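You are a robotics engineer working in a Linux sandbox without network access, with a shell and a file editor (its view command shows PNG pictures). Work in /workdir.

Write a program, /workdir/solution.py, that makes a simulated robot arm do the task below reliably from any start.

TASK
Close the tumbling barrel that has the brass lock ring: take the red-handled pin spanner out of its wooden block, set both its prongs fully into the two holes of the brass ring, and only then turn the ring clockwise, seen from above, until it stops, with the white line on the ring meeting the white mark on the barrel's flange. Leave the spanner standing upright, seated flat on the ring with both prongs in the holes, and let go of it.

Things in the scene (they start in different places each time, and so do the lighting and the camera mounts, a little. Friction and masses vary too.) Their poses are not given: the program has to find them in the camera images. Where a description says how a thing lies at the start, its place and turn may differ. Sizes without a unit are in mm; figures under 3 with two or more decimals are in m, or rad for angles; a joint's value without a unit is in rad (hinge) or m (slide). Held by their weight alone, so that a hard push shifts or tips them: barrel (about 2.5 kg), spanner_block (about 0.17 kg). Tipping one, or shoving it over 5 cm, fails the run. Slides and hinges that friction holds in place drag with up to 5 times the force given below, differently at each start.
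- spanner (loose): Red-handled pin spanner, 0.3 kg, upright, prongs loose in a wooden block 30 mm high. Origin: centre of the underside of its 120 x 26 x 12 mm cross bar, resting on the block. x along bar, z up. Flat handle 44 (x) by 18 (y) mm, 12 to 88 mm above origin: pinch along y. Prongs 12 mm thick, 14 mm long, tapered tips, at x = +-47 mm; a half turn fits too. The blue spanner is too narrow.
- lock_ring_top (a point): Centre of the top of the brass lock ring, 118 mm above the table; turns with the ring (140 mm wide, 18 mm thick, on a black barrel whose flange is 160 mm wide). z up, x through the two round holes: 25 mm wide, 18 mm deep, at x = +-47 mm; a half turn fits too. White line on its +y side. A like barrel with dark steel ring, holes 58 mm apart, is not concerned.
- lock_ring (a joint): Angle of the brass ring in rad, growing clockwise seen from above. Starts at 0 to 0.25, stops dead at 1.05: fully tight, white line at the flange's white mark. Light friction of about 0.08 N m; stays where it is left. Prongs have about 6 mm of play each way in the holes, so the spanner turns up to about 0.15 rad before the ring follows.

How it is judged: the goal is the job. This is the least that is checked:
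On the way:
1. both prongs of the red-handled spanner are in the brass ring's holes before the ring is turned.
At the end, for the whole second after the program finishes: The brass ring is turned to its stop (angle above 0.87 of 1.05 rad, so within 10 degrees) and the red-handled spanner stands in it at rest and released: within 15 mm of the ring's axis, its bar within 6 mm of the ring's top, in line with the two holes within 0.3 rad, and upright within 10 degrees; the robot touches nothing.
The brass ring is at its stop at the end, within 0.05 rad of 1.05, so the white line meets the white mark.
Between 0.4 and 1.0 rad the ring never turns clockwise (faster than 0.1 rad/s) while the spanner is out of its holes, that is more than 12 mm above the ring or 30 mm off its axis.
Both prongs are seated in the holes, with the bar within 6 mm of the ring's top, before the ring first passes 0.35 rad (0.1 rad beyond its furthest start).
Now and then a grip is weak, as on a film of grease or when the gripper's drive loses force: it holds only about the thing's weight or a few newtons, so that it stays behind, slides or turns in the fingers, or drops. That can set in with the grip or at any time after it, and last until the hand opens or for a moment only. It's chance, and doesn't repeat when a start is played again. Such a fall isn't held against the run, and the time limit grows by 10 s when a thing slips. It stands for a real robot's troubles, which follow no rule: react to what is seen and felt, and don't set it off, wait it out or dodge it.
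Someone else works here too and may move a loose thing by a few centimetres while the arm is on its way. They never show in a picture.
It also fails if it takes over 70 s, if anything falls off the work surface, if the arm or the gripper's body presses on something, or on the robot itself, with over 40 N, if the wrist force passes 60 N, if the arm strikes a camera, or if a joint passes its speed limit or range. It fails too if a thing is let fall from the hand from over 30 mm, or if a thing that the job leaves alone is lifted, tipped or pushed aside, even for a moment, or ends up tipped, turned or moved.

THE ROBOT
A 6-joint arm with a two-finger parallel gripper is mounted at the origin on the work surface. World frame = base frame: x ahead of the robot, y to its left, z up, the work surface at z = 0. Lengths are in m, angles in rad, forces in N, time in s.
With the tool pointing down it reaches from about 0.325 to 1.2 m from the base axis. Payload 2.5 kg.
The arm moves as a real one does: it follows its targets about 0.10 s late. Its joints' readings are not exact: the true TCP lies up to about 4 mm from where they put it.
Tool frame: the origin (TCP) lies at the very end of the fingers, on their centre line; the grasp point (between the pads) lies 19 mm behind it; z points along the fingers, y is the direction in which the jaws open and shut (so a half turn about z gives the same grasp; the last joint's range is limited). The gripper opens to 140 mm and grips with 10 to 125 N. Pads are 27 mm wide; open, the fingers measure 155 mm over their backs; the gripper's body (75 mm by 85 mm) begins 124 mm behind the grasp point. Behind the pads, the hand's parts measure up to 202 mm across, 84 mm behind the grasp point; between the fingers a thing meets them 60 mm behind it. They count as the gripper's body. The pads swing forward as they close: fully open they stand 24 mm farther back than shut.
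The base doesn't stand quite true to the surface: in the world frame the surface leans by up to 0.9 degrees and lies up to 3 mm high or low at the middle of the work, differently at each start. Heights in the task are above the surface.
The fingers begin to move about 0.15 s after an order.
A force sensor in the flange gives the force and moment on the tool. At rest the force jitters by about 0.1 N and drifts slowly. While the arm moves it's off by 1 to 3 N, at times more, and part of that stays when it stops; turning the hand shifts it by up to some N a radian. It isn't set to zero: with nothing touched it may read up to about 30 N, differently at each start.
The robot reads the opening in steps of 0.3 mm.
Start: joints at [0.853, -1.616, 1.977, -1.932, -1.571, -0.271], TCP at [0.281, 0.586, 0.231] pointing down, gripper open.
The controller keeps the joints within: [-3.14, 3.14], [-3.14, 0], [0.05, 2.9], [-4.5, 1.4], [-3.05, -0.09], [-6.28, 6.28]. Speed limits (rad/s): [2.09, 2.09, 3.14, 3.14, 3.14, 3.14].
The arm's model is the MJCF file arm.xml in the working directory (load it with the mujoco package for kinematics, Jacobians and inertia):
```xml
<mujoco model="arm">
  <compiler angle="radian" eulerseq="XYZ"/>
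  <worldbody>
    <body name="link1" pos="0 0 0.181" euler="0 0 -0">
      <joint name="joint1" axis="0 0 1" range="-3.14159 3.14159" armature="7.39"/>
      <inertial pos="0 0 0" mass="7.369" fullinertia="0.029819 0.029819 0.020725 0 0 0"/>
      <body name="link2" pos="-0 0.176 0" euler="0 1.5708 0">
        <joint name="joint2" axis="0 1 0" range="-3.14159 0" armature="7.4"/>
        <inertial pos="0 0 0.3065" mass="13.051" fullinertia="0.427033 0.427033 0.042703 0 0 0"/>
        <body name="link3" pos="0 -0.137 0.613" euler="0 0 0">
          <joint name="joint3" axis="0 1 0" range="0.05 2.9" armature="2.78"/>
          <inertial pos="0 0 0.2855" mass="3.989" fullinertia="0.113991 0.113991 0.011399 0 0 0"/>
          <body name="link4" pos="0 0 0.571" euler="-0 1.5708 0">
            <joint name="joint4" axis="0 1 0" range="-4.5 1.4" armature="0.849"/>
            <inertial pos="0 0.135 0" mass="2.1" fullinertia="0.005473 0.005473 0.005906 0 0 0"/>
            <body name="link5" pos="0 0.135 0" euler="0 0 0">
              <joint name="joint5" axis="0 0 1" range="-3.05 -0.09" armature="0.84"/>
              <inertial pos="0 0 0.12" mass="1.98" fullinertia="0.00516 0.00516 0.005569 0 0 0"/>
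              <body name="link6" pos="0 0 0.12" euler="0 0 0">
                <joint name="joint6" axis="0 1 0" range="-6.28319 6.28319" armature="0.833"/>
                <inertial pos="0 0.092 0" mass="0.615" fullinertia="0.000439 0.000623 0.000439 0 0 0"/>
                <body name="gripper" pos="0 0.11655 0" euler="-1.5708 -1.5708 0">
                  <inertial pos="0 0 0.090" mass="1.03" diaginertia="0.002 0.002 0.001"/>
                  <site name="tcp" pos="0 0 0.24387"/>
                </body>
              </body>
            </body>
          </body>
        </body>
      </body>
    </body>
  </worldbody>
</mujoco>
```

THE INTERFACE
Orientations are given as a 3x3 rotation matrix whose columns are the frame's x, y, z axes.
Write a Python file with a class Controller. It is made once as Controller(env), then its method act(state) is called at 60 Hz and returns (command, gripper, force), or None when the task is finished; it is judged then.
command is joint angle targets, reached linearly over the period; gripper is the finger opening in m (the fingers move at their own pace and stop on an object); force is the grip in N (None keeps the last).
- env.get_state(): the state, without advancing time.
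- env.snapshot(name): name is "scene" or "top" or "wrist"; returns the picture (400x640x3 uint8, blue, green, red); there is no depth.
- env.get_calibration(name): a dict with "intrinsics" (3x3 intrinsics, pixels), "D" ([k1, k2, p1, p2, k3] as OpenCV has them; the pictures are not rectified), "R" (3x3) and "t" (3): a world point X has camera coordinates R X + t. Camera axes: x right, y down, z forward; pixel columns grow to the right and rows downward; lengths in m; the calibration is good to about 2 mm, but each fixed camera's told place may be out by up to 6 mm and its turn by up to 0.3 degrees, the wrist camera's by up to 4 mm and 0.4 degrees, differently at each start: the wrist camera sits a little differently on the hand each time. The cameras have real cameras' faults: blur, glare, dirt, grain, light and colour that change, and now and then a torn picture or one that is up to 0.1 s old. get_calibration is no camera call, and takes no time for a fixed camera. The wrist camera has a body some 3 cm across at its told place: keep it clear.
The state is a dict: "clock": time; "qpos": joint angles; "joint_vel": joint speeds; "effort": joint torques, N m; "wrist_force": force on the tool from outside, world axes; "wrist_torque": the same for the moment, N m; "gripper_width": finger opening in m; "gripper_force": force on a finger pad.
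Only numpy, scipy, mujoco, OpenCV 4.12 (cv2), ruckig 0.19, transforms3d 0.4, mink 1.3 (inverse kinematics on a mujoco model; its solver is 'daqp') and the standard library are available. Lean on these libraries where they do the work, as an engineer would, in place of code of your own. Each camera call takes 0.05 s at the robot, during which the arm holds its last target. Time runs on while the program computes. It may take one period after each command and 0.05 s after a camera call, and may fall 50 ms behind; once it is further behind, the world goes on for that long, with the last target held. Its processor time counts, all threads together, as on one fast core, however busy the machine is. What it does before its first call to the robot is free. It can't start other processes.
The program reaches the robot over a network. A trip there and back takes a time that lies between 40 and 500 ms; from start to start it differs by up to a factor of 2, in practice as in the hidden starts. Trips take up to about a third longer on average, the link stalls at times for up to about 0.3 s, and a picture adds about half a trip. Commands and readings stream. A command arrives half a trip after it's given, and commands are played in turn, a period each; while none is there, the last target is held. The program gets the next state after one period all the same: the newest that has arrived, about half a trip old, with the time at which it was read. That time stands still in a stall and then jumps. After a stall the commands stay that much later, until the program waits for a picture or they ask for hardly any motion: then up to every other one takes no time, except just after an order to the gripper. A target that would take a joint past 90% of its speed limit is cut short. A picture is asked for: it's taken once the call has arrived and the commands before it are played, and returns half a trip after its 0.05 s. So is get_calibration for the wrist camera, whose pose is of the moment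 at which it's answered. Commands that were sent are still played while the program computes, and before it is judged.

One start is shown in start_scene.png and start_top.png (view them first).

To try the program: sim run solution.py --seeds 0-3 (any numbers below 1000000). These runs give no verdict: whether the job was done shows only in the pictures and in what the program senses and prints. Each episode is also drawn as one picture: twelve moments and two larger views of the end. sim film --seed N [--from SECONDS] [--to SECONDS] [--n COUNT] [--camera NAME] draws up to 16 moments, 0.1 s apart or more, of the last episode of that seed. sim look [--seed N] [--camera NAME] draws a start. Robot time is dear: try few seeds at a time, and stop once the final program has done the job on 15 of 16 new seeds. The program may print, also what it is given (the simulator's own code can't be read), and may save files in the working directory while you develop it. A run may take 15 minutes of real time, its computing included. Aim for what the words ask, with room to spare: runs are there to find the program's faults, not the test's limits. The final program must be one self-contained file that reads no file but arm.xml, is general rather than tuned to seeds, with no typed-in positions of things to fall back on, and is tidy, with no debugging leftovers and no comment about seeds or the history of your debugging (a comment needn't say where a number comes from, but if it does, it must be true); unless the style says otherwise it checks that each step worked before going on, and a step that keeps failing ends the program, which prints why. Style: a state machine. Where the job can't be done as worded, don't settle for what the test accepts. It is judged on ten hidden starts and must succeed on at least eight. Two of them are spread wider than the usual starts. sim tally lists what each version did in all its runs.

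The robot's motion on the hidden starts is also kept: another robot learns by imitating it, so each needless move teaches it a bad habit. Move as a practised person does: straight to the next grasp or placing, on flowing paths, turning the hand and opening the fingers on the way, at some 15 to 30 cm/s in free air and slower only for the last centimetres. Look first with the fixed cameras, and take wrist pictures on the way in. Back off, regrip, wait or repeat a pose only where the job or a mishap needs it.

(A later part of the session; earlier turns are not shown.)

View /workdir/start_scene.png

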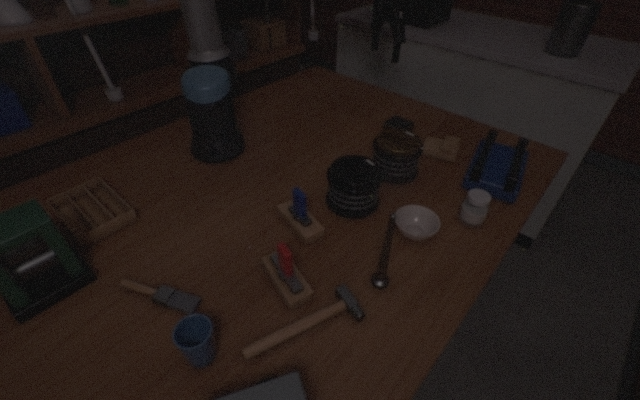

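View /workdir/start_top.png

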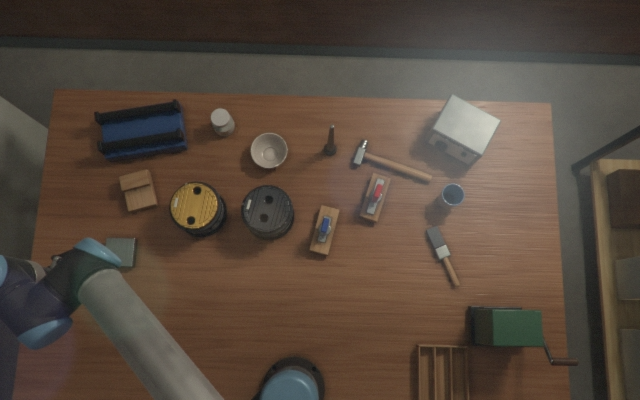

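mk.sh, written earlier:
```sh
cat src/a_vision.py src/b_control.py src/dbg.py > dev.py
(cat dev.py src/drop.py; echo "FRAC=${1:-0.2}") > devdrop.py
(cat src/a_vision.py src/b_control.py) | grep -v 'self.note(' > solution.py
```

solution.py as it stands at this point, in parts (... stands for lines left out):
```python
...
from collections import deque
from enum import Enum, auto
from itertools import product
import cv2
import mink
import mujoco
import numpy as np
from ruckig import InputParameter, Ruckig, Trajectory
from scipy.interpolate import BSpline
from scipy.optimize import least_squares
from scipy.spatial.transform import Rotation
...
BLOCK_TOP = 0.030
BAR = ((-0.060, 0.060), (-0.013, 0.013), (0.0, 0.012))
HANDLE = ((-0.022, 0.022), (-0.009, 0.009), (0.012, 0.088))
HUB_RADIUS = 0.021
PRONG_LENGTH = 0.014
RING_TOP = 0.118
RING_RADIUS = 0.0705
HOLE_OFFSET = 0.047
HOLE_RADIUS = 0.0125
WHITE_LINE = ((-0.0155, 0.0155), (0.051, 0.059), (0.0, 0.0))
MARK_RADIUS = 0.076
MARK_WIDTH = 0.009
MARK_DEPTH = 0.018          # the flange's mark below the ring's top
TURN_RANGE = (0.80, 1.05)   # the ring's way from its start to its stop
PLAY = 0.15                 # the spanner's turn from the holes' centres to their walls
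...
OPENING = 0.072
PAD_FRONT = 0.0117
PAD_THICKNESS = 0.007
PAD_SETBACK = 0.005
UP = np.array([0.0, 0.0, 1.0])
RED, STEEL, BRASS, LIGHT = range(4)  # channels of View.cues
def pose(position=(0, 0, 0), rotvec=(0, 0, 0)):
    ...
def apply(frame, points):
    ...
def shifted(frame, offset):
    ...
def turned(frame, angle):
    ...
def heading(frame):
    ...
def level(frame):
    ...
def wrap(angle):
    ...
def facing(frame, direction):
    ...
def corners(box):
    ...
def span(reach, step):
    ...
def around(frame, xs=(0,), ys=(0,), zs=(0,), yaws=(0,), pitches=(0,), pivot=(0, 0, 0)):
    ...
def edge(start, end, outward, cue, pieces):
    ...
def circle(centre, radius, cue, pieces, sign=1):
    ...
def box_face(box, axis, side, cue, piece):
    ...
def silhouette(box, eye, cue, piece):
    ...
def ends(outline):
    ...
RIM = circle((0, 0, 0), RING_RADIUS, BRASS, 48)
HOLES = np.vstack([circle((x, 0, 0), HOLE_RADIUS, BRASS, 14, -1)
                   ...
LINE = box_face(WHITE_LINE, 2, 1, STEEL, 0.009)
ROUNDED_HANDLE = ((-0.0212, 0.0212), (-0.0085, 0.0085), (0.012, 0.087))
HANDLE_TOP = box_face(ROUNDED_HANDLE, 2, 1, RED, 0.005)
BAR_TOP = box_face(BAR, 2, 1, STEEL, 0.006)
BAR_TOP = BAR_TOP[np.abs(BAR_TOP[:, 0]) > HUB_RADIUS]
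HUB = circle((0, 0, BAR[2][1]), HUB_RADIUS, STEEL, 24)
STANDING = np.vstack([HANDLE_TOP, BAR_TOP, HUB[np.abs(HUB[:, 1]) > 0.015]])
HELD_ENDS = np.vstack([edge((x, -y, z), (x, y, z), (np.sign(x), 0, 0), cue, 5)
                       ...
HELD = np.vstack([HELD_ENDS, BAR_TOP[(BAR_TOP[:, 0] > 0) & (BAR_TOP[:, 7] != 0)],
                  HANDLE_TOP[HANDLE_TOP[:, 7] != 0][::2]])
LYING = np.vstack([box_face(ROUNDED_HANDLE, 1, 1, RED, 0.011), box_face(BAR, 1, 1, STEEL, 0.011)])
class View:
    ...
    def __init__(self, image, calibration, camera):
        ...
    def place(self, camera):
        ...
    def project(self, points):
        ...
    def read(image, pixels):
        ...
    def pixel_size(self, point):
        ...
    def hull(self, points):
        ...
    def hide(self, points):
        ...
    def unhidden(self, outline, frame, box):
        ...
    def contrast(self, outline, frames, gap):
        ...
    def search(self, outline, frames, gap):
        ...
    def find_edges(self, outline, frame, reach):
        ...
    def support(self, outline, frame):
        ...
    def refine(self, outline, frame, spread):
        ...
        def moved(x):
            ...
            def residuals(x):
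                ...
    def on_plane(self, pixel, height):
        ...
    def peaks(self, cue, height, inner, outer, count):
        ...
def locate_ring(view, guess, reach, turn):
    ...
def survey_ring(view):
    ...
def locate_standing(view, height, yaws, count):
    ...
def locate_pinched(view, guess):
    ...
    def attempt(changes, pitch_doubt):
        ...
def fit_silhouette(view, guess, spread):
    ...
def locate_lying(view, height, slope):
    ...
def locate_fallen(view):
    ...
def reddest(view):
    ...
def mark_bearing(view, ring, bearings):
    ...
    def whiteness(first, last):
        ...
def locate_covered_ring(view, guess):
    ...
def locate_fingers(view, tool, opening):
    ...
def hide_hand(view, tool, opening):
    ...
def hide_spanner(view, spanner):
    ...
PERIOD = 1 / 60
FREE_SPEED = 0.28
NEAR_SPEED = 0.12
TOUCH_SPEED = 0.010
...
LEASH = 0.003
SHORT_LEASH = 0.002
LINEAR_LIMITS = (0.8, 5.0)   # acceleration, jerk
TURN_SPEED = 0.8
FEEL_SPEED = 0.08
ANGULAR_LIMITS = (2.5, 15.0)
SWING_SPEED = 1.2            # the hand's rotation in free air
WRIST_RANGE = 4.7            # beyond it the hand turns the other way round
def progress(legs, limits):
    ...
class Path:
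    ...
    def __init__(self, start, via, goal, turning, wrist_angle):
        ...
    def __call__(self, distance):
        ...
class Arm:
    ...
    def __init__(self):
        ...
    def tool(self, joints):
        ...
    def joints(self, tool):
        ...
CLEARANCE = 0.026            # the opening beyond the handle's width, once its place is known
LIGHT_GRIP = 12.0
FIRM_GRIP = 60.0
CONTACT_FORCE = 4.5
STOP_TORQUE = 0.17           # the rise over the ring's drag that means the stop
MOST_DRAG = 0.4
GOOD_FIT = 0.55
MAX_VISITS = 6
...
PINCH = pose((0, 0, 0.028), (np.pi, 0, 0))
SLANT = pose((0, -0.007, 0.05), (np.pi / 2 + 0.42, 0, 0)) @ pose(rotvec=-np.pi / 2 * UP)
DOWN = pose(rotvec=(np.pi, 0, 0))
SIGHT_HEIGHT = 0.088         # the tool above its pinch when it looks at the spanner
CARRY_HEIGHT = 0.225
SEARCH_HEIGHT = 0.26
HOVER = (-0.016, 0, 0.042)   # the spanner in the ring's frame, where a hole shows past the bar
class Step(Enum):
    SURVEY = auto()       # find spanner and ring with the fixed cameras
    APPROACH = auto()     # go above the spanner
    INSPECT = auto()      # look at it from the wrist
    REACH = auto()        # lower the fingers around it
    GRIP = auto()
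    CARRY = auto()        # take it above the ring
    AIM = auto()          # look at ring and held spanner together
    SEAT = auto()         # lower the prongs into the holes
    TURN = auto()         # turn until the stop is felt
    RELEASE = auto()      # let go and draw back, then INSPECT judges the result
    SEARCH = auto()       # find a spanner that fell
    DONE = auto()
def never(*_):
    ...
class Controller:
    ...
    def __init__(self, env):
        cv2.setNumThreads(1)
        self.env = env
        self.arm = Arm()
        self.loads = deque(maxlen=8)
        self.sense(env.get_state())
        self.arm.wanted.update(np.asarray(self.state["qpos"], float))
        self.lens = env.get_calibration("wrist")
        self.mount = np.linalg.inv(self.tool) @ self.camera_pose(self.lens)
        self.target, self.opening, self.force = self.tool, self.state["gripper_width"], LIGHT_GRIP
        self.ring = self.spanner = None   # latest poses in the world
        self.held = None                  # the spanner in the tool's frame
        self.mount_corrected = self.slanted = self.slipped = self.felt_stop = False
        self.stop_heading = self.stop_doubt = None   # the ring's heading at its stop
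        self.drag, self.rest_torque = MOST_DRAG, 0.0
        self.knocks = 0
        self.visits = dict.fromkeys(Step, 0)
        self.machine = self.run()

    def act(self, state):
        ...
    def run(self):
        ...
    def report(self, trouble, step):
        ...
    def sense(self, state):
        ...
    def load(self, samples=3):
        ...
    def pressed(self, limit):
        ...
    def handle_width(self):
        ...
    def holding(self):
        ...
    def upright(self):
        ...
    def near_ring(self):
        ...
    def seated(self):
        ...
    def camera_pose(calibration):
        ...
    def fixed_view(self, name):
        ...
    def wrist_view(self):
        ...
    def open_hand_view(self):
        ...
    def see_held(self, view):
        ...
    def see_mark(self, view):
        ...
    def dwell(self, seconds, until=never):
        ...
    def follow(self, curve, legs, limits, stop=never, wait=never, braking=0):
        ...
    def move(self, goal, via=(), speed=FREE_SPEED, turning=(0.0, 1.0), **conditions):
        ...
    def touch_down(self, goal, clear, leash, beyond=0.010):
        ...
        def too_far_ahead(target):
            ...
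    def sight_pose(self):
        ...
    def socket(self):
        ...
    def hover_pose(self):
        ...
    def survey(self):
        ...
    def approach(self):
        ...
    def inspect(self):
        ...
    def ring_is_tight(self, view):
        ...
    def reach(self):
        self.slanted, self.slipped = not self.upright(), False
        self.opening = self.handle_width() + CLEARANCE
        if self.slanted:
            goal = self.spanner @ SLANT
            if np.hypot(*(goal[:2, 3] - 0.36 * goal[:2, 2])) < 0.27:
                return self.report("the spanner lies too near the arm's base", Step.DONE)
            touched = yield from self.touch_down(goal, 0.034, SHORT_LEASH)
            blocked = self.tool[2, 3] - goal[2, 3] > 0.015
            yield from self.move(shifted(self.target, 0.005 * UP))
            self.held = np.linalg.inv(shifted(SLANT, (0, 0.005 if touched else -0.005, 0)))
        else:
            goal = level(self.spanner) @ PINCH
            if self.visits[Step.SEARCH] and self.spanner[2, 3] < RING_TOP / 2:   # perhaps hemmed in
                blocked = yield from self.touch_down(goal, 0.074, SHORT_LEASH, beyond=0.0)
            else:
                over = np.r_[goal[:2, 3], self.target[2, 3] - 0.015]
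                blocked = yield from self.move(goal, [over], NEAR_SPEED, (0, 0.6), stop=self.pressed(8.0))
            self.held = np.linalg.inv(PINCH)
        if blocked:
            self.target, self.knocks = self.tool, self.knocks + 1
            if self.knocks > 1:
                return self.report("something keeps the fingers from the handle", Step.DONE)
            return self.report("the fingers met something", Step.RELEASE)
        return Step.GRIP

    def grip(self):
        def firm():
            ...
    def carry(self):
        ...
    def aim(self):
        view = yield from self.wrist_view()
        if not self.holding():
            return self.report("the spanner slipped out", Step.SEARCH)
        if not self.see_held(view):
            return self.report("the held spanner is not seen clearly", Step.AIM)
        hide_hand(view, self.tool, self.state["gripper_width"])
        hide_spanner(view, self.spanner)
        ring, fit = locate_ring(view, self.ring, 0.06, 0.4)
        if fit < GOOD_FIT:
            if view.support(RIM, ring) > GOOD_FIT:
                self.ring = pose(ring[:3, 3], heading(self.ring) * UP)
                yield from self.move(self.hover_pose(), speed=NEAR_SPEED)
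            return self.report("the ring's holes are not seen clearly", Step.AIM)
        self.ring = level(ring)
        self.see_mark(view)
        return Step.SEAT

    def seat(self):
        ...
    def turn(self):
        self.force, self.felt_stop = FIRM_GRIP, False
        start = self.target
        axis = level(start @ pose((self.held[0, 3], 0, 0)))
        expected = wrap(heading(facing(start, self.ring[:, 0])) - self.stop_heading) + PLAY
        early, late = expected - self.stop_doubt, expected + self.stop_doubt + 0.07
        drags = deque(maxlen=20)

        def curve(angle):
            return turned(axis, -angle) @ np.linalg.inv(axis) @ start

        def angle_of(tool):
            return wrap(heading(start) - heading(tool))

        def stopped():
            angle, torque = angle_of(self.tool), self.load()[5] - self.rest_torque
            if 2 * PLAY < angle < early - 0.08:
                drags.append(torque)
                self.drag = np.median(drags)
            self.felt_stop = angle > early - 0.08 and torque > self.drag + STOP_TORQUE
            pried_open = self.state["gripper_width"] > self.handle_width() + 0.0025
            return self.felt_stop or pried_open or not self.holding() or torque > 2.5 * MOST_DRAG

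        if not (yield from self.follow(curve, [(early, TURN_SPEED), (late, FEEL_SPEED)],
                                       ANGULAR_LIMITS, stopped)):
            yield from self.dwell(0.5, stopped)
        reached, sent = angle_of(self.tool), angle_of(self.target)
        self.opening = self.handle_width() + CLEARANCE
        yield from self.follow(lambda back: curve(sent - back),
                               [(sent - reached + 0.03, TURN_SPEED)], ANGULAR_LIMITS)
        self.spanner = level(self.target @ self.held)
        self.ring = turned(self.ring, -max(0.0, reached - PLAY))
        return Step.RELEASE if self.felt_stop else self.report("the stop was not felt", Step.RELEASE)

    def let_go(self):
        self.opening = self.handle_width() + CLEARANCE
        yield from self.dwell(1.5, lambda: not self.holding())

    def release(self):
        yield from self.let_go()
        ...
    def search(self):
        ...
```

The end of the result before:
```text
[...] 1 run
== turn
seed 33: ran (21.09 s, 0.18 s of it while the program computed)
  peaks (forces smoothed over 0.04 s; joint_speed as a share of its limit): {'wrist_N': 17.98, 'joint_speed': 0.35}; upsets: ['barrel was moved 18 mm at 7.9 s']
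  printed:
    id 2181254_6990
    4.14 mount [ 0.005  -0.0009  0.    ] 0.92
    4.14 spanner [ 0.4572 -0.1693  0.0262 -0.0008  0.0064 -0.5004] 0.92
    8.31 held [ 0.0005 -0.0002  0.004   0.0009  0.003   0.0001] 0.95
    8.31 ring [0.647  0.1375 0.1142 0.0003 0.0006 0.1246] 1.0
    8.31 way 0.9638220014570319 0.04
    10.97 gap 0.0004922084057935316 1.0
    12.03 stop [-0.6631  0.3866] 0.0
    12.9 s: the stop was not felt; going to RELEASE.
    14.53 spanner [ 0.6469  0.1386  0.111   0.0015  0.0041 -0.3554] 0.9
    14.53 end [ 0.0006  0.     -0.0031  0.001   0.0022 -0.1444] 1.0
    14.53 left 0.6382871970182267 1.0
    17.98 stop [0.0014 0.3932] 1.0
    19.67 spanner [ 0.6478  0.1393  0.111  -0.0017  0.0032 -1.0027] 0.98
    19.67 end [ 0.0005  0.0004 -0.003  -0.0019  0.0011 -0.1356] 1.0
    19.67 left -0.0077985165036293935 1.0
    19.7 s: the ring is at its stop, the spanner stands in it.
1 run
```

```bash
cd /workdir; python - <<'E'
s=open("src/b_control.py").read()
s=s.replace("        self.drag, self.rest_torque = MOST_DRAG, 0.0\n","        self.rest_torque = 0.0\n")
s=s.replace('''                drags.append(torque)
                self.drag = np.median(drags)
            self.felt_stop = angle > early - 0.08 and torque > self.drag + STOP_TORQUE
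''','''                drags.append(torque)
            drag = np.median(drags) if drags else MOST_DRAG
            self.felt_stop = angle > early - 0.08 and torque > drag + STOP_TORQUE
''')
a=s.index("        reached, sent ="); b=s.index("    def let_go")
s=s[:a]+'''        self.opening = self.handle_width() + CLEARANCE
        self.note("stop", np.array([angle_of(self.tool) - expected, np.median(drags or [0])]), self.felt_stop)
        if self.felt_stop:
            sent = angle_of(self.target)
            unwind = [(sent - angle_of(self.tool) + 0.03, TURN_SPEED)]
            yield from self.follow(lambda back: curve(sent - back), unwind, ANGULAR_LIMITS)
        self.spanner = level(self.target @ self.held)
        self.ring = turned(self.ring, -max(0.0, angle_of(self.target) - PLAY))
        if not self.felt_stop:
            return self.report("the stop was not felt", Step.RELEASE)
        return Step.RELEASE

'''+s[b:]
s=s.replace('''        if not self.see_held(view):
            return self.report("the held spanner is not seen clearly", Step.AIM)
''','''        if not self.see_held(view):
            if self.visits[Step.AIM] == 1:
                return self.report("the held spanner is not seen clearly", Step.AIM)
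            self.spanner = self.tool @ self.held   # as gripped; SEAT checks it by touch
''')
open("src/b_control.py","w").write(s)
E
sh mk.sh; awk 'length>100{print NR": "length}' solution.py | tr '\n' ' '; cat solution.py
```

```text
147: 102 170: 102 171: 103 371: 103 412: 102 487: 102 678: 105 691: 111 745: 101 818: 101 825: 104 827: 102 831: 101 851: 106 879: 104 """Close the barrel's brass lock ring with the red pin spanner.

The overhead camera finds spanner and ring, the wrist camera refines each just before it is
touched, and the force sensor tells when the spanner is seated and the ring is at its stop.
Poses are 4x4 matrices; lengths are in m, angles in rad.
"""
from collections import deque
from enum import Enum, auto
from itertools import product

import cv2
import mink
import mujoco
import numpy as np
from ruckig import InputParameter, Ruckig, Trajectory
from scipy.interpolate import BSpline
from scipy.optimize import least_squares
from scipy.spatial.transform import Rotation

# The things.
BLOCK_TOP = 0.030
BAR = ((-0.060, 0.060), (-0.013, 0.013), (0.0, 0.012))
HANDLE = ((-0.022, 0.022), (-0.009, 0.009), (0.012, 0.088))
HUB_RADIUS = 0.021
PRONG_LENGTH = 0.014
RING_TOP = 0.118
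RING_RADIUS = 0.0705
HOLE_OFFSET = 0.047
HOLE_RADIUS = 0.0125
WHITE_LINE = ((-0.0155, 0.0155), (0.051, 0.059), (0.0, 0.0))
MARK_RADIUS = 0.076
MARK_WIDTH = 0.009
MARK_DEPTH = 0.018          # the flange's mark below the ring's top
TURN_RANGE = (0.80, 1.05)   # the ring's way from its start to its stop
PLAY = 0.15                 # the spanner's turn from the holes' centres to their walls

# The finger pads at the working opening.
OPENING = 0.072
PAD_FRONT = 0.0117
PAD_THICKNESS = 0.007
PAD_SETBACK = 0.005

UP = np.array([0.0, 0.0, 1.0])
RED, STEEL, BRASS, LIGHT = range(4)  # channels of View.cues


# ---------------------------------------------------------------- geometry

def pose(position=(0, 0, 0), rotvec=(0, 0, 0)):
    """Pose, or stack of poses, from position and rotation vector."""
    position = np.asarray(position, float)
    matrix = np.zeros(position.shape[:-1] + (4, 4))
    matrix[..., :3, :3] = Rotation.from_rotvec(rotvec).as_matrix()
    matrix[..., :3, 3] = position
    matrix[..., 3, 3] = 1.0
    return matrix


def apply(frame, points):
    return points @ np.swapaxes(frame[..., :3, :3], -1, -2) + frame[..., None, :3, 3]


def shifted(frame, offset):
    return pose(offset) @ frame


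def turned(frame, angle):
    """The frame turned counter-clockwise about its own z axis."""
    return frame @ pose(rotvec=angle * UP)


def heading(frame):
    return np.arctan2(frame[1, 0], frame[0, 0])


def level(frame):
    """The upright frame with the same origin and heading."""
    return pose(frame[:3, 3], heading(frame) * UP)


def wrap(angle):
    return (angle + np.pi) % (2 * np.pi) - np.pi


def facing(frame, direction):
    """Of the frame and its half turn, the one whose x axis points along the direction."""
    return frame if frame[:2, 0] @ direction[:2] >= 0 else turned(frame, np.pi)


def corners(box):
    return np.array(list(product(*box)))


def span(reach, step):
    count = int(round(reach / step))
    return np.arange(-count, count + 1) * step


def around(frame, xs=(0,), ys=(0,), zs=(0,), yaws=(0,), pitches=(0,), pivot=(0, 0, 0)):
    """A grid of poses near the frame: shifted along world axes, turned about the pivot."""
    turns = np.array([pose(rotvec=(0, 0, yaw)) @ pose(rotvec=pitch * frame[:3, 1])
                      for yaw, pitch in product(yaws, pitches)])
    centre = apply(frame, np.array([pivot], float))[0]
    grid = np.repeat((turns @ shifted(frame, -centre))[None], len(xs) * len(ys) * len(zs), 0)
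    grid[..., :3, 3] += (centre + np.array(list(product(xs, ys, zs))))[:, None]
    return grid.reshape(-1, 4, 4)


# ---------------------------------------------------------------- outlines
# An outline has a row for each short piece of edge: its middle, half its extent, the
# direction out of the part, and the cue that is stronger inside the part than outside.

def edge(start, end, outward, cue, pieces):
    start, end = np.array(start), np.array(end)
    half = (end - start) / (2 * pieces)
    return np.array([[*(start + (2 * i + 1) * half), *half, *outward, cue] for i in range(pieces)])


def circle(centre, radius, cue, pieces, sign=1):
    angles = np.linspace(0, 2 * np.pi, pieces, endpoint=False)
    radial = np.c_[np.cos(angles), np.sin(angles), np.zeros(pieces)]
    half = np.cross(UP, radial) * radius * 2 / pieces
    return np.c_[centre + radius * radial, half, sign * radial, np.full(pieces, cue)]


def box_face(box, axis, side, cue, piece):
    """Outline of one face of a box."""
    rows = []
    for along, across in ((axis - 1, axis - 2), (axis - 2, axis - 1)):
        for end in (0, 1):
            points = np.zeros((2, 3))
            points[:, axis], points[:, across] = box[axis][side], box[across][end]
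            points[:, along] = box[along]
            pieces = max(3, round(np.ptp(box[along]) / piece))
            rows.append(edge(*points, np.eye(3)[across] * (2 * end - 1), cue, pieces))
    return np.vstack(rows)


def silhouette(box, eye, cue, piece):
    """Outline of a box seen from a point given in the box's frame."""
    rows, centre = [], np.mean(box, axis=1)
    shown = [(eye[axis] < box[axis][0], eye[axis] > box[axis][1]) for axis in range(3)]
    for along, first, second in product(range(3), (0, 1), (0, 1)):
        if shown[along - 1][first] != shown[along - 2][second]:
            points = np.zeros((2, 3))
            points[:, along] = box[along]
            points[:, along - 1], points[:, along - 2] = box[along - 1][first], box[along - 2][second]
            outward = np.cross(np.eye(3)[along], points[0] - eye)
            outward *= np.sign(outward @ (points[0] - centre)) / np.linalg.norm(outward)
            rows.append(edge(*points, outward, cue, max(2, round(np.ptp(box[along]) / piece))))
    return np.vstack(rows)


def ends(outline):
    """The pieces that face along x."""
    return outline[np.abs(outline[:, 6]) > 0.99]


RIM = circle((0, 0, 0), RING_RADIUS, BRASS, 48)
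HOLES = np.vstack([circle((x, 0, 0), HOLE_RADIUS, BRASS, 14, -1)
                   for x in (HOLE_OFFSET, -HOLE_OFFSET)])
LINE = box_face(WHITE_LINE, 2, 1, STEEL, 0.009)
ROUNDED_HANDLE = ((-0.0212, 0.0212), (-0.0085, 0.0085), (0.012, 0.087))
HANDLE_TOP = box_face(ROUNDED_HANDLE, 2, 1, RED, 0.005)
BAR_TOP = box_face(BAR, 2, 1, STEEL, 0.006)
BAR_TOP = BAR_TOP[np.abs(BAR_TOP[:, 0]) > HUB_RADIUS]
HUB = circle((0, 0, BAR[2][1]), HUB_RADIUS, STEEL, 24)
STANDING = np.vstack([HANDLE_TOP, BAR_TOP, HUB[np.abs(HUB[:, 1]) > 0.015]])
HELD_ENDS = np.vstack([edge((x, -y, z), (x, y, z), (np.sign(x), 0, 0), cue, 5)
                       for x, y, z, cue in ((0.060, 0.012, 0.010, STEEL), (0.0215, 0.006, 0.012, RED),
                                            (0.022, 0.007, 0.086, RED), (-0.0205, 0.007, 0.087, RED))])
HELD = np.vstack([HELD_ENDS, BAR_TOP[(BAR_TOP[:, 0] > 0) & (BAR_TOP[:, 7] != 0)],
                  HANDLE_TOP[HANDLE_TOP[:, 7] != 0][::2]])
LYING = np.vstack([box_face(ROUNDED_HANDLE, 1, 1, RED, 0.011), box_face(BAR, 1, 1, STEEL, 0.011)])


# ---------------------------------------------------------------- pictures

class View:
    """A picture with its camera, and the fitting of outlines to it."""

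    def __init__(self, image, calibration, camera):
        self.matrix = np.asarray(calibration["intrinsics"], float)
        self.distortion = np.asarray(calibration["D"], float)
        self.place(camera)
        blue, green, red = cv2.split(cv2.GaussianBlur(image.astype(np.float32), (0, 0), 0.9))
        level = float(np.median(red[::8, ::8])) + 10.0
        total = red + green + blue + 0.6 * level
        self.cues = cv2.merge([np.maximum(4 * (red - green - np.abs(green - blue)) / total, -0.25),
                               np.minimum(4 * (blue - red) / total, 0.05),
                               (red + green - blue) / level,
                               (red + green + blue) / (3 * level)])
        self.blue = blue / level
        self.clear = np.ones(image.shape[:2], np.float32)

    def place(self, camera):
        self.eye, self.to_camera = camera[:3, 3], np.linalg.inv(camera)

    def project(self, points):
        local = points @ self.to_camera[:3, :3].T + self.to_camera[:3, 3]
        x, y = local[..., 0] / local[..., 2], local[..., 1] / local[..., 2]
        r2 = x * x + y * y
        gain = 1 + r2 * (self.distortion[0] + r2 * self.distortion[1])
        return np.stack([x * gain * self.matrix[0, 0] + self.matrix[0, 2],
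                         y * gain * self.matrix[1, 1] + self.matrix[1, 2]], -1)

    @staticmethod
    def read(image, pixels):
        return cv2.remap(image, pixels.astype(np.float32), None, cv2.INTER_LINEAR)

    def pixel_size(self, point):
        return np.linalg.norm(point - self.eye) / self.matrix[0, 0]

    def hull(self, points):
        return cv2.convexHull(self.project(points).astype(np.float32))

    def hide(self, points):
        """Ignore the part of the picture covered by the points' convex hull."""
        cv2.fillConvexPoly(self.clear, self.hull(points).astype(np.int32), 0.0)

    def unhidden(self, outline, frame, box):
        """The outline without the steel edges that lie behind a box of the same thing."""
        hull = self.hull(apply(frame, corners(box)))
        gaps = [cv2.pointPolygonTest(hull, tuple(pixel), True)
                for pixel in self.project(apply(frame, outline[:, :3]))]
        return outline[(outline[:, 9] != STEEL) | (np.array(gaps) < -0.5)]

    def contrast(self, outline, frames, gap):
        """Mean fall of the cues across the outline, for each of a stack of poses."""
        inner, outer = (self.project(apply(frames, outline[:, :3] + step * outline[:, 6:9]))
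                        for step in (-gap, gap))
        fall = self.read(self.cues, inner) - self.read(self.cues, outer)
        fall = fall[:, np.arange(len(outline)), outline[:, 9].astype(int)]
        return (np.tanh(2 * fall) * self.read(self.clear, inner)
                * self.read(self.clear, outer)).mean(1)

    def search(self, outline, frames, gap):
        return frames[self.contrast(outline, frames, gap).argmax()]

    def find_edges(self, outline, frame, reach):
        """For each piece, the picture's edge within reach pixels: place, normal and weight."""
        middle, end, out = (self.project(apply(frame, outline[:, :3] + offset))
                            for offset in (0, outline[:, 3:6], 0.001 * outline[:, 6:9]))
        along = end - middle
        normal = along[:, ::-1] * (1, -1) / (np.linalg.norm(along, axis=1)[:, None] + 1e-9)
        normal *= np.sign(((out - middle) * normal).sum(1))[:, None]
        steps = span(reach + 1, 0.25)
        pixels = middle[:, None] + steps[:, None] * normal[:, None]
        profile = np.mean([self.read(self.cues, pixels + k * along[:, None])
                           for k in (-0.8, -0.4, 0, 0.4, 0.8)], 0)
        fall = profile[:, :-8] - profile[:, 8:]
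        rows, cue = np.arange(len(outline)), outline[:, 9].astype(int)
        strength = fall[rows, :, cue] + 0.6 * (cue == STEEL)[:, None] * np.abs(fall[..., LIGHT])
        steps = steps[4:-4]
        best = (strength * np.exp(-0.3 * (steps / reach) ** 2)).argmax(1)
        weight = np.clip(strength[rows, best] / 0.12, 0, 1) * (np.abs(steps[best]) < reach)
        clear = self.read(self.clear, middle[:, None])[:, 0] > 0.99
        return middle + steps[best, None] * normal, normal, weight * clear, clear

    def support(self, outline, frame):
        """The share of the outline in view that the picture bears out."""
        found, _, weight, clear = self.find_edges(outline, frame, 3.0)
        misses = np.linalg.norm(found - self.project(apply(frame, outline[:, :3])), axis=1)
        return np.sum((misses < 1.6) & (weight > 0.4)) / max(clear.sum(), 0.2 * len(outline))

    def refine(self, outline, frame, spread):
        """Fit the pose to the edges; spread is its doubt (shift, then turn) in its own axes.

        Returns the pose and the share of the visible outline that the picture bears out.
        """
        spread = np.asarray(spread, float)
        change = np.zeros(6)

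        def moved(x):
            return frame @ pose((x * spread)[:3], (x * spread)[3:])

        for reach in (5.0, 3.0, 2.0):
            found, normal, weight, _ = self.find_edges(outline, moved(change), reach)

            def residuals(x):
                misses = ((self.project(apply(moved(x), outline[:, :3])) - found) * normal).sum(1)
                return np.r_[weight * np.arcsinh(misses), x]

            change = least_squares(residuals, change, method="lm", ftol=1e-3, xtol=1e-3).x
        return moved(change), self.support(outline, moved(change))

    def on_plane(self, pixel, height):
        ray = cv2.undistortPoints(np.array([[pixel]], float), self.matrix, self.distortion)[0, 0]
        ray = self.to_camera[:3, :3].T @ np.r_[ray, 1.0]
        return self.eye + ray * (height - self.eye[2]) / ray[2]

    def peaks(self, cue, height, inner, outer, count):
        """Places within the arm's reach, at a height, where a cue stands out from its surround."""
        size = self.pixel_size(self.on_plane(self.matrix[:2, 2], height))
        response = cv2.blur(cue, (int(inner / size) | 1,) * 2) \
            - cv2.blur(cue, (int(outer / size) | 1,) * 2)
        response *= self.clear
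        found = []
        for _ in range(40):
            pixel = cv2.minMaxLoc(response)[3]
            cv2.circle(response, pixel, int(0.5 * outer / size), -9.0, -1)
            point = self.on_plane(pixel, height)
            if point[0] > 0 and 0.28 < np.hypot(*point[:2]) < 1.05:
                found.append(point)
            if len(found) == count:
                break
        return found


def locate_ring(view, guess, reach, turn):
    """The ring within reach and turn of a guess, and how well it fits."""
    gap = max(0.003, 1.5 * view.pixel_size(guess[:3, 3]))
    ring = view.search(RIM, around(guess, span(reach, 0.004), span(reach, 0.004)), gap)
    near = span(0.003, 0.003)
    ring = view.search(HOLES, around(ring, near, near, yaws=span(turn, 0.05)), gap)
    ring, _ = view.refine(np.vstack([RIM, HOLES]), ring, (0.01, 0.01, 0.004, 0.004, 0.004, 0.2))
    return ring, min(view.support(RIM, ring), view.support(HOLES, ring))


def survey_ring(view):
    """The brass ring anywhere on the table, and how well it fits."""
    yellow = -view.cues[..., STEEL] - view.cues[..., RED] + view.cues[..., LIGHT]
    found = [locate_ring(view, pose(point), 0.024, np.pi / 2)
             for point in view.peaks(yellow, RING_TOP, 0.10, 0.18, 4)]
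    ring, fit = max(found, key=lambda fit: view.contrast(HOLES, fit[0][None], 0.005)[0] + fit[1])
    ring = level(shifted(ring, (RING_TOP - ring[2, 3]) * UP))
    return view.search(LINE, np.array([ring, turned(ring, np.pi)]), 0.004), fit


def locate_standing(view, height, yaws, count):
    """The red spanner standing with its origin near a height, and how well it fits."""
    found = []
    for point in view.peaks(view.cues[..., RED], height + 0.075, 0.02, 0.07, count):
        gap = max(0.002, 1.3 * view.pixel_size(point))
< truncated lines 335-689 >
...    """Measure where the spanner sits in the hand; returns whether it was seen."""
        if self.slanted:
            spanner, fit = fit_silhouette(view, self.tool @ self.held, (0.004, 0.006, 0.004, 0.03, 0.01, 0.01))
        else:
            spanner, fit = locate_pinched(view, self.tool @ self.held)
        if fit < GOOD_FIT:
            return False
        self.spanner, self.held = spanner, np.linalg.inv(self.tool) @ spanner
        if not self.slanted:
            change = PINCH @ self.held
            pitch = np.arcsin(change[0, 2]) if abs(change[0, 2]) > 0.04 else 0.0
            self.held = np.linalg.inv(PINCH) @ pose(change[:3, 3], (0, pitch, 0))
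            self.slipped = pitch != 0.0 or np.linalg.norm(change[:3, 3]) > 0.014
        return True

    def see_mark(self, view):
        """Learn the ring's heading at its stop from the flange's mark; returns whether it shows."""
        expected = np.pi / 2 + wrap(self.stop_heading - heading(self.ring))
        bearing = mark_bearing(view, self.ring, expected + span(0.3, 0.005))
        if bearing is not None:
            self.stop_heading, self.stop_doubt = heading(self.ring) + bearing - np.pi / 2, 0.04
        return bearing is not None

    # Movements.

    def dwell(self, seconds, until=never):
        for _ in range(round(seconds / PERIOD)):
            if until():
                return
            yield

    def follow(self, curve, legs, limits, stop=never, wait=never, braking=0):
        """Move along a curve; returns whether the stop condition cut the move short."""
        covered = 0.0
        for distance in progress(legs, limits):
            target = curve(distance)
            while wait(target) and not stop():
                yield
            if stop():
                for stride in np.linspace(distance - covered, 0, braking):
                    covered += stride
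                    self.target = curve(covered)
                    yield
                return True
            self.target, covered = target, distance
            yield
        return False

    def move(self, goal, via=(), speed=FREE_SPEED, turning=(0.0, 1.0), **conditions):
        path = Path(self.target, via, goal, turning, self.state["qpos"][5])
        legs = [(path.length, min(speed, path.top_speed))]
        return (yield from self.follow(path, legs, LINEAR_LIMITS, **conditions))

    def touch_down(self, goal, clear, leash, beyond=0.010):
        """Come down on a pose, feeling for contact from a height above it; returns whether felt."""
        via = [goal[:3, 3] + height * UP for height in (clear + 0.010, clear - 0.006)]
        path = Path(self.target, via, shifted(goal, -beyond * UP), (0.0, 0.4), self.state["qpos"][5])
        legs = [(path.length - beyond - clear, min(NEAR_SPEED, path.top_speed)),
                (path.length, TOUCH_SPEED)]

        def too_far_ahead(target):
            return target[2, 3] < min(self.tool[2, 3], goal[2, 3] + clear) - leash

        touched = yield from self.follow(path, legs, LINEAR_LIMITS, self.pressed(CONTACT_FORCE),
                                         too_far_ahead)
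        self.target = shifted(self.target, (self.tool[2, 3] - self.target[2, 3]) * UP)
        return touched

    def sight_pose(self):
        """Where the hand looks at the spanner before taking it."""
        if self.upright():
            return shifted(level(self.spanner) @ PINCH, SIGHT_HEIGHT * UP)
        return shifted(level(self.spanner @ SLANT), 0.13 * UP - 0.04 * self.spanner[:3, 2]) @ DOWN

    def socket(self):
        """The spanner's pose in the ring; a slanted hand comes from the side away from the base."""
        if self.slanted and self.ring[:2, 1] @ self.ring[:2, 3] < 0:
            return turned(self.ring, np.pi)
        return self.ring

    def hover_pose(self):
        """Where the hand, holding the spanner, looks at the ring."""
        if self.slanted:
            return self.socket() @ pose((0, -0.065, 0.105), np.pi / 2 * UP) @ DOWN
        return self.ring @ pose(HOVER) @ np.linalg.inv(self.held)

    # Steps.

    def survey(self):
        view = self.fixed_view("top" if self.visits[Step.SURVEY] % 3 else "scene")
        if self.ring is None:
            ring, fit = survey_ring(view)
            self.ring = ring if fit > GOOD_FIT else None
        if self.spanner is None:
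            spanner, fit = locate_standing(view, BLOCK_TOP, span(np.pi / 2, 0.08), 3)
            self.spanner = spanner if fit > GOOD_FIT else None
        yield
        if self.ring is None or self.spanner is None:
            return self.report("ring or spanner not found", Step.SURVEY)
        self.spanner = facing(self.spanner, self.ring[:, 0])
        self.stop_heading = heading(self.ring) - np.mean(TURN_RANGE)
        self.stop_doubt = np.ptp(TURN_RANGE) / 2 + 0.03
        return Step.APPROACH

    def approach(self):
        self.opening = OPENING
        goal = self.sight_pose()
        far = np.linalg.norm(goal[:2, 3] - self.target[:2, 3]) > 0.03
        yield from self.move(goal, [goal[:3, 3] + 0.06 * UP] if far else [])
        return Step.INSPECT

    def inspect(self):
        for _ in range(2):
            view, fit = (yield from self.open_hand_view()), 0.0
            if self.upright():
                yaws = heading(self.spanner) + span(0.6, 0.06)
                spanner, fit = locate_standing(view, self.spanner[2, 3], yaws, 1)
            if fit < GOOD_FIT:
                spanner, fit = locate_fallen(view)
            if fit >= GOOD_FIT:
                break
        else:
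            return self.report("the spanner is not where it was expected", Step.SEARCH)
        was_upright, self.spanner = self.upright(), spanner
        if self.upright():
            self.spanner = facing(spanner, self.target[:, 0])
        if self.upright() != was_upright:
            return self.report("the spanner lies differently", Step.APPROACH)
        if self.near_ring() and self.ring_is_tight(view):
            print(f"{self.state['clock']:.1f} s: the ring is at its stop, the spanner stands in it.")
            return Step.DONE
        return Step.REACH

    def ring_is_tight(self, view):
        hide_spanner(view, self.spanner)
        along = facing(self.spanner, self.ring[:, 0])
        ring, rim_fit, line_fit = locate_covered_ring(view, pose(self.ring[:3, 3], heading(along) * UP))
        if rim_fit > GOOD_FIT:
            self.ring = level(ring) if line_fit > GOOD_FIT else pose(ring[:3, 3], heading(along) * UP)
        if not self.seated():
            return False
        if self.see_mark(view) and min(rim_fit, line_fit) > GOOD_FIT:
            return wrap(heading(self.ring) - self.stop_heading) < (0.05 if self.felt_stop else 0.025)
        return self.felt_stop

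    def reach(self):
        self.slanted, self.slipped = not self.upright(), False
        self.opening = self.handle_width() + CLEARANCE
        if self.slanted:
            goal = self.spanner @ SLANT
            if np.hypot(*(goal[:2, 3] - 0.36 * goal[:2, 2])) < 0.27:
                return self.report("the spanner lies too near the arm's base", Step.DONE)
            touched = yield from self.touch_down(goal, 0.034, SHORT_LEASH)
            blocked = self.tool[2, 3] - goal[2, 3] > 0.015
            yield from self.move(shifted(self.target, 0.005 * UP))
            self.held = np.linalg.inv(shifted(SLANT, (0, 0.005 if touched else -0.005, 0)))
        else:
            goal = level(self.spanner) @ PINCH
            if self.visits[Step.SEARCH] and self.spanner[2, 3] < RING_TOP / 2:   # perhaps hemmed in
                blocked = yield from self.touch_down(goal, 0.074, SHORT_LEASH, beyond=0.0)
            else:
                over = np.r_[goal[:2, 3], self.target[2, 3] - 0.015]
                blocked = yield from self.move(goal, [over], NEAR_SPEED, (0, 0.6), stop=self.pressed(8.0))
            self.held = np.linalg.inv(PINCH)
        if blocked:
            self.target, self.knocks = self.tool, self.knocks + 1
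            if self.knocks > 1:
                return self.report("something keeps the fingers from the handle", Step.DONE)
            return self.report("the fingers met something", Step.RELEASE)
        return Step.GRIP

    def grip(self):
        def firm():
            return self.holding() and self.state["gripper_force"] > 0.5 * self.force

        self.opening, self.force = 0.0, FIRM_GRIP if self.slanted else LIGHT_GRIP
        self.rest_torque = self.load(8)[5]
        yield from self.dwell(1.3, firm)
        if firm():
            return Step.TURN if self.seated() else Step.CARRY
        if not self.holding():
            return self.report("the fingers missed the handle", Step.RELEASE)
        yield from self.let_go()
        return self.report("the grip is weak", Step.GRIP)

    def carry(self):
        goal, here = self.hover_pose(), self.target[:3, 3]
        way = goal[:2, 3] - here[:2]
        distance = np.linalg.norm(way)
        height = max(CARRY_HEIGHT, goal[2, 3], here[2] + 0.04)
        via, speed = [here + 0.02 * UP, np.r_[here[:2], height], np.r_[goal[:2, 3], height]], FREE_SPEED
        if distance > 0.22:
            via.insert(2, np.r_[here[:2] + 0.2 * way / distance, height])
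        elif distance < 0.08:
            via, speed = [np.r_[here[:2], max(goal[2, 3], here[2] + 0.04)]], NEAR_SPEED
        climb = max(0.2, 0.7 * (height - here[2]) / (height - here[2] + distance))
        lost = yield from self.move(goal, via, speed, (climb, 1.0), stop=lambda: not self.holding(),
                                    braking=14)
        if not lost:
            return Step.AIM
        left_behind = self.upright() and np.linalg.norm(self.tool[:2, 3] - here[:2]) < 0.015
        return self.report("the spanner slipped out", Step.APPROACH if left_behind else Step.SEARCH)

    def aim(self):
        view = yield from self.wrist_view()
        if not self.holding():
            return self.report("the spanner slipped out", Step.SEARCH)
        if not self.see_held(view):
            if self.visits[Step.AIM] == 1:
                return self.report("the held spanner is not seen clearly", Step.AIM)
            self.spanner = self.tool @ self.held   # as gripped; SEAT checks it by touch
        hide_hand(view, self.tool, self.state["gripper_width"])
        hide_spanner(view, self.spanner)
        ring, fit = locate_ring(view, self.ring, 0.06, 0.4)
        if fit < GOOD_FIT:
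            if view.support(RIM, ring) > GOOD_FIT:
                self.ring = pose(ring[:3, 3], heading(self.ring) * UP)
                yield from self.move(self.hover_pose(), speed=NEAR_SPEED)
            return self.report("the ring's holes are not seen clearly", Step.AIM)
        self.ring = level(ring)
        self.see_mark(view)
        return Step.SEAT

    def seat(self):
        goal = self.socket() @ np.linalg.inv(self.held)
        self.rest_torque = self.load(8)[5]
        doubt, leash = (0.007, SHORT_LEASH) if self.slanted else (0.004, LEASH)
        touched = yield from self.touch_down(goal, PRONG_LENGTH + doubt, leash)
        self.spanner = self.target @ self.held
        if not self.holding():
            return self.report("the spanner slipped out", Step.SEARCH)
        if not touched or self.spanner[2, 3] - self.ring[2, 3] > 0.005:
            self.see_held((yield from self.wrist_view()))
        if self.spanner[2, 3] - self.ring[2, 3] > PRONG_LENGTH / 2:
            yield from self.move(self.hover_pose(), [self.target[:3, 3] + 0.035 * UP], NEAR_SPEED,
                                 (0.4, 1.0))
            return self.report("the prongs missed the holes", Step.AIM)
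        if self.slanted or self.slipped or not touched:
            return self.report("the spanner needs a fresh grip", Step.RELEASE)
        return Step.TURN

    def turn(self):
        self.force, self.felt_stop = FIRM_GRIP, False
        start = self.target
        axis = level(start @ pose((self.held[0, 3], 0, 0)))
        expected = wrap(heading(facing(start, self.ring[:, 0])) - self.stop_heading) + PLAY
        early, late = expected - self.stop_doubt, expected + self.stop_doubt + 0.07
        drags = deque(maxlen=20)

        def curve(angle):
            return turned(axis, -angle) @ np.linalg.inv(axis) @ start

        def angle_of(tool):
            return wrap(heading(start) - heading(tool))

        def stopped():
            angle, torque = angle_of(self.tool), self.load()[5] - self.rest_torque
            if 2 * PLAY < angle < early - 0.08:
                drags.append(torque)
            drag = np.median(drags) if drags else MOST_DRAG
            self.felt_stop = angle > early - 0.08 and torque > drag + STOP_TORQUE
            pried_open = self.state["gripper_width"] > self.handle_width() + 0.0025
            return self.felt_stop or pried_open or not self.holding() or torque > 2.5 * MOST_DRAG

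        if not (yield from self.follow(curve, [(early, TURN_SPEED), (late, FEEL_SPEED)],
                                       ANGULAR_LIMITS, stopped)):
            yield from self.dwell(0.5, stopped)
        self.opening = self.handle_width() + CLEARANCE
        if self.felt_stop:
            sent = angle_of(self.target)
            unwind = [(sent - angle_of(self.tool) + 0.03, TURN_SPEED)]
            yield from self.follow(lambda back: curve(sent - back), unwind, ANGULAR_LIMITS)
        self.spanner = level(self.target @ self.held)
        self.ring = turned(self.ring, -max(0.0, angle_of(self.target) - PLAY))
        if not self.felt_stop:
            return self.report("the stop was not felt", Step.RELEASE)
        return Step.RELEASE

    def let_go(self):
        self.opening = self.handle_width() + CLEARANCE
        yield from self.dwell(1.5, lambda: not self.holding())

    def release(self):
        yield from self.let_go()
        yield from self.move(shifted(self.target, -SIGHT_HEIGHT * self.target[:3, 2]))
        return Step.APPROACH if self.slanted or self.slipped else Step.INSPECT

    def search(self):
        self.opening = OPENING
        above = level(self.target) @ DOWN
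        above[2, 3] = SEARCH_HEIGHT
        yield from self.move(above, turning=(0.3, 1.0))
        view = yield from self.open_hand_view()
        spanner, fit = locate_fallen(view)
        if fit >= GOOD_FIT:
            self.spanner = spanner
            if self.upright():
                self.spanner = facing(spanner, self.ring[:, 0])
            return Step.APPROACH
        redness, place = reddest(view)
        if redness < 0.65:
            redness, place = max((reddest(self.fixed_view(name)) for name in ("scene", "top")),
                                 key=lambda patch: patch[0])
        if redness < 0.4:
            return self.report("the spanner is nowhere to be seen", Step.SEARCH)
        above[:2, 3] = place[:2] - 0.02 * above[:2, 0]
        yield from self.move(above)
        return self.report("the spanner is not recognised standing or lying flat", Step.SEARCH)
```

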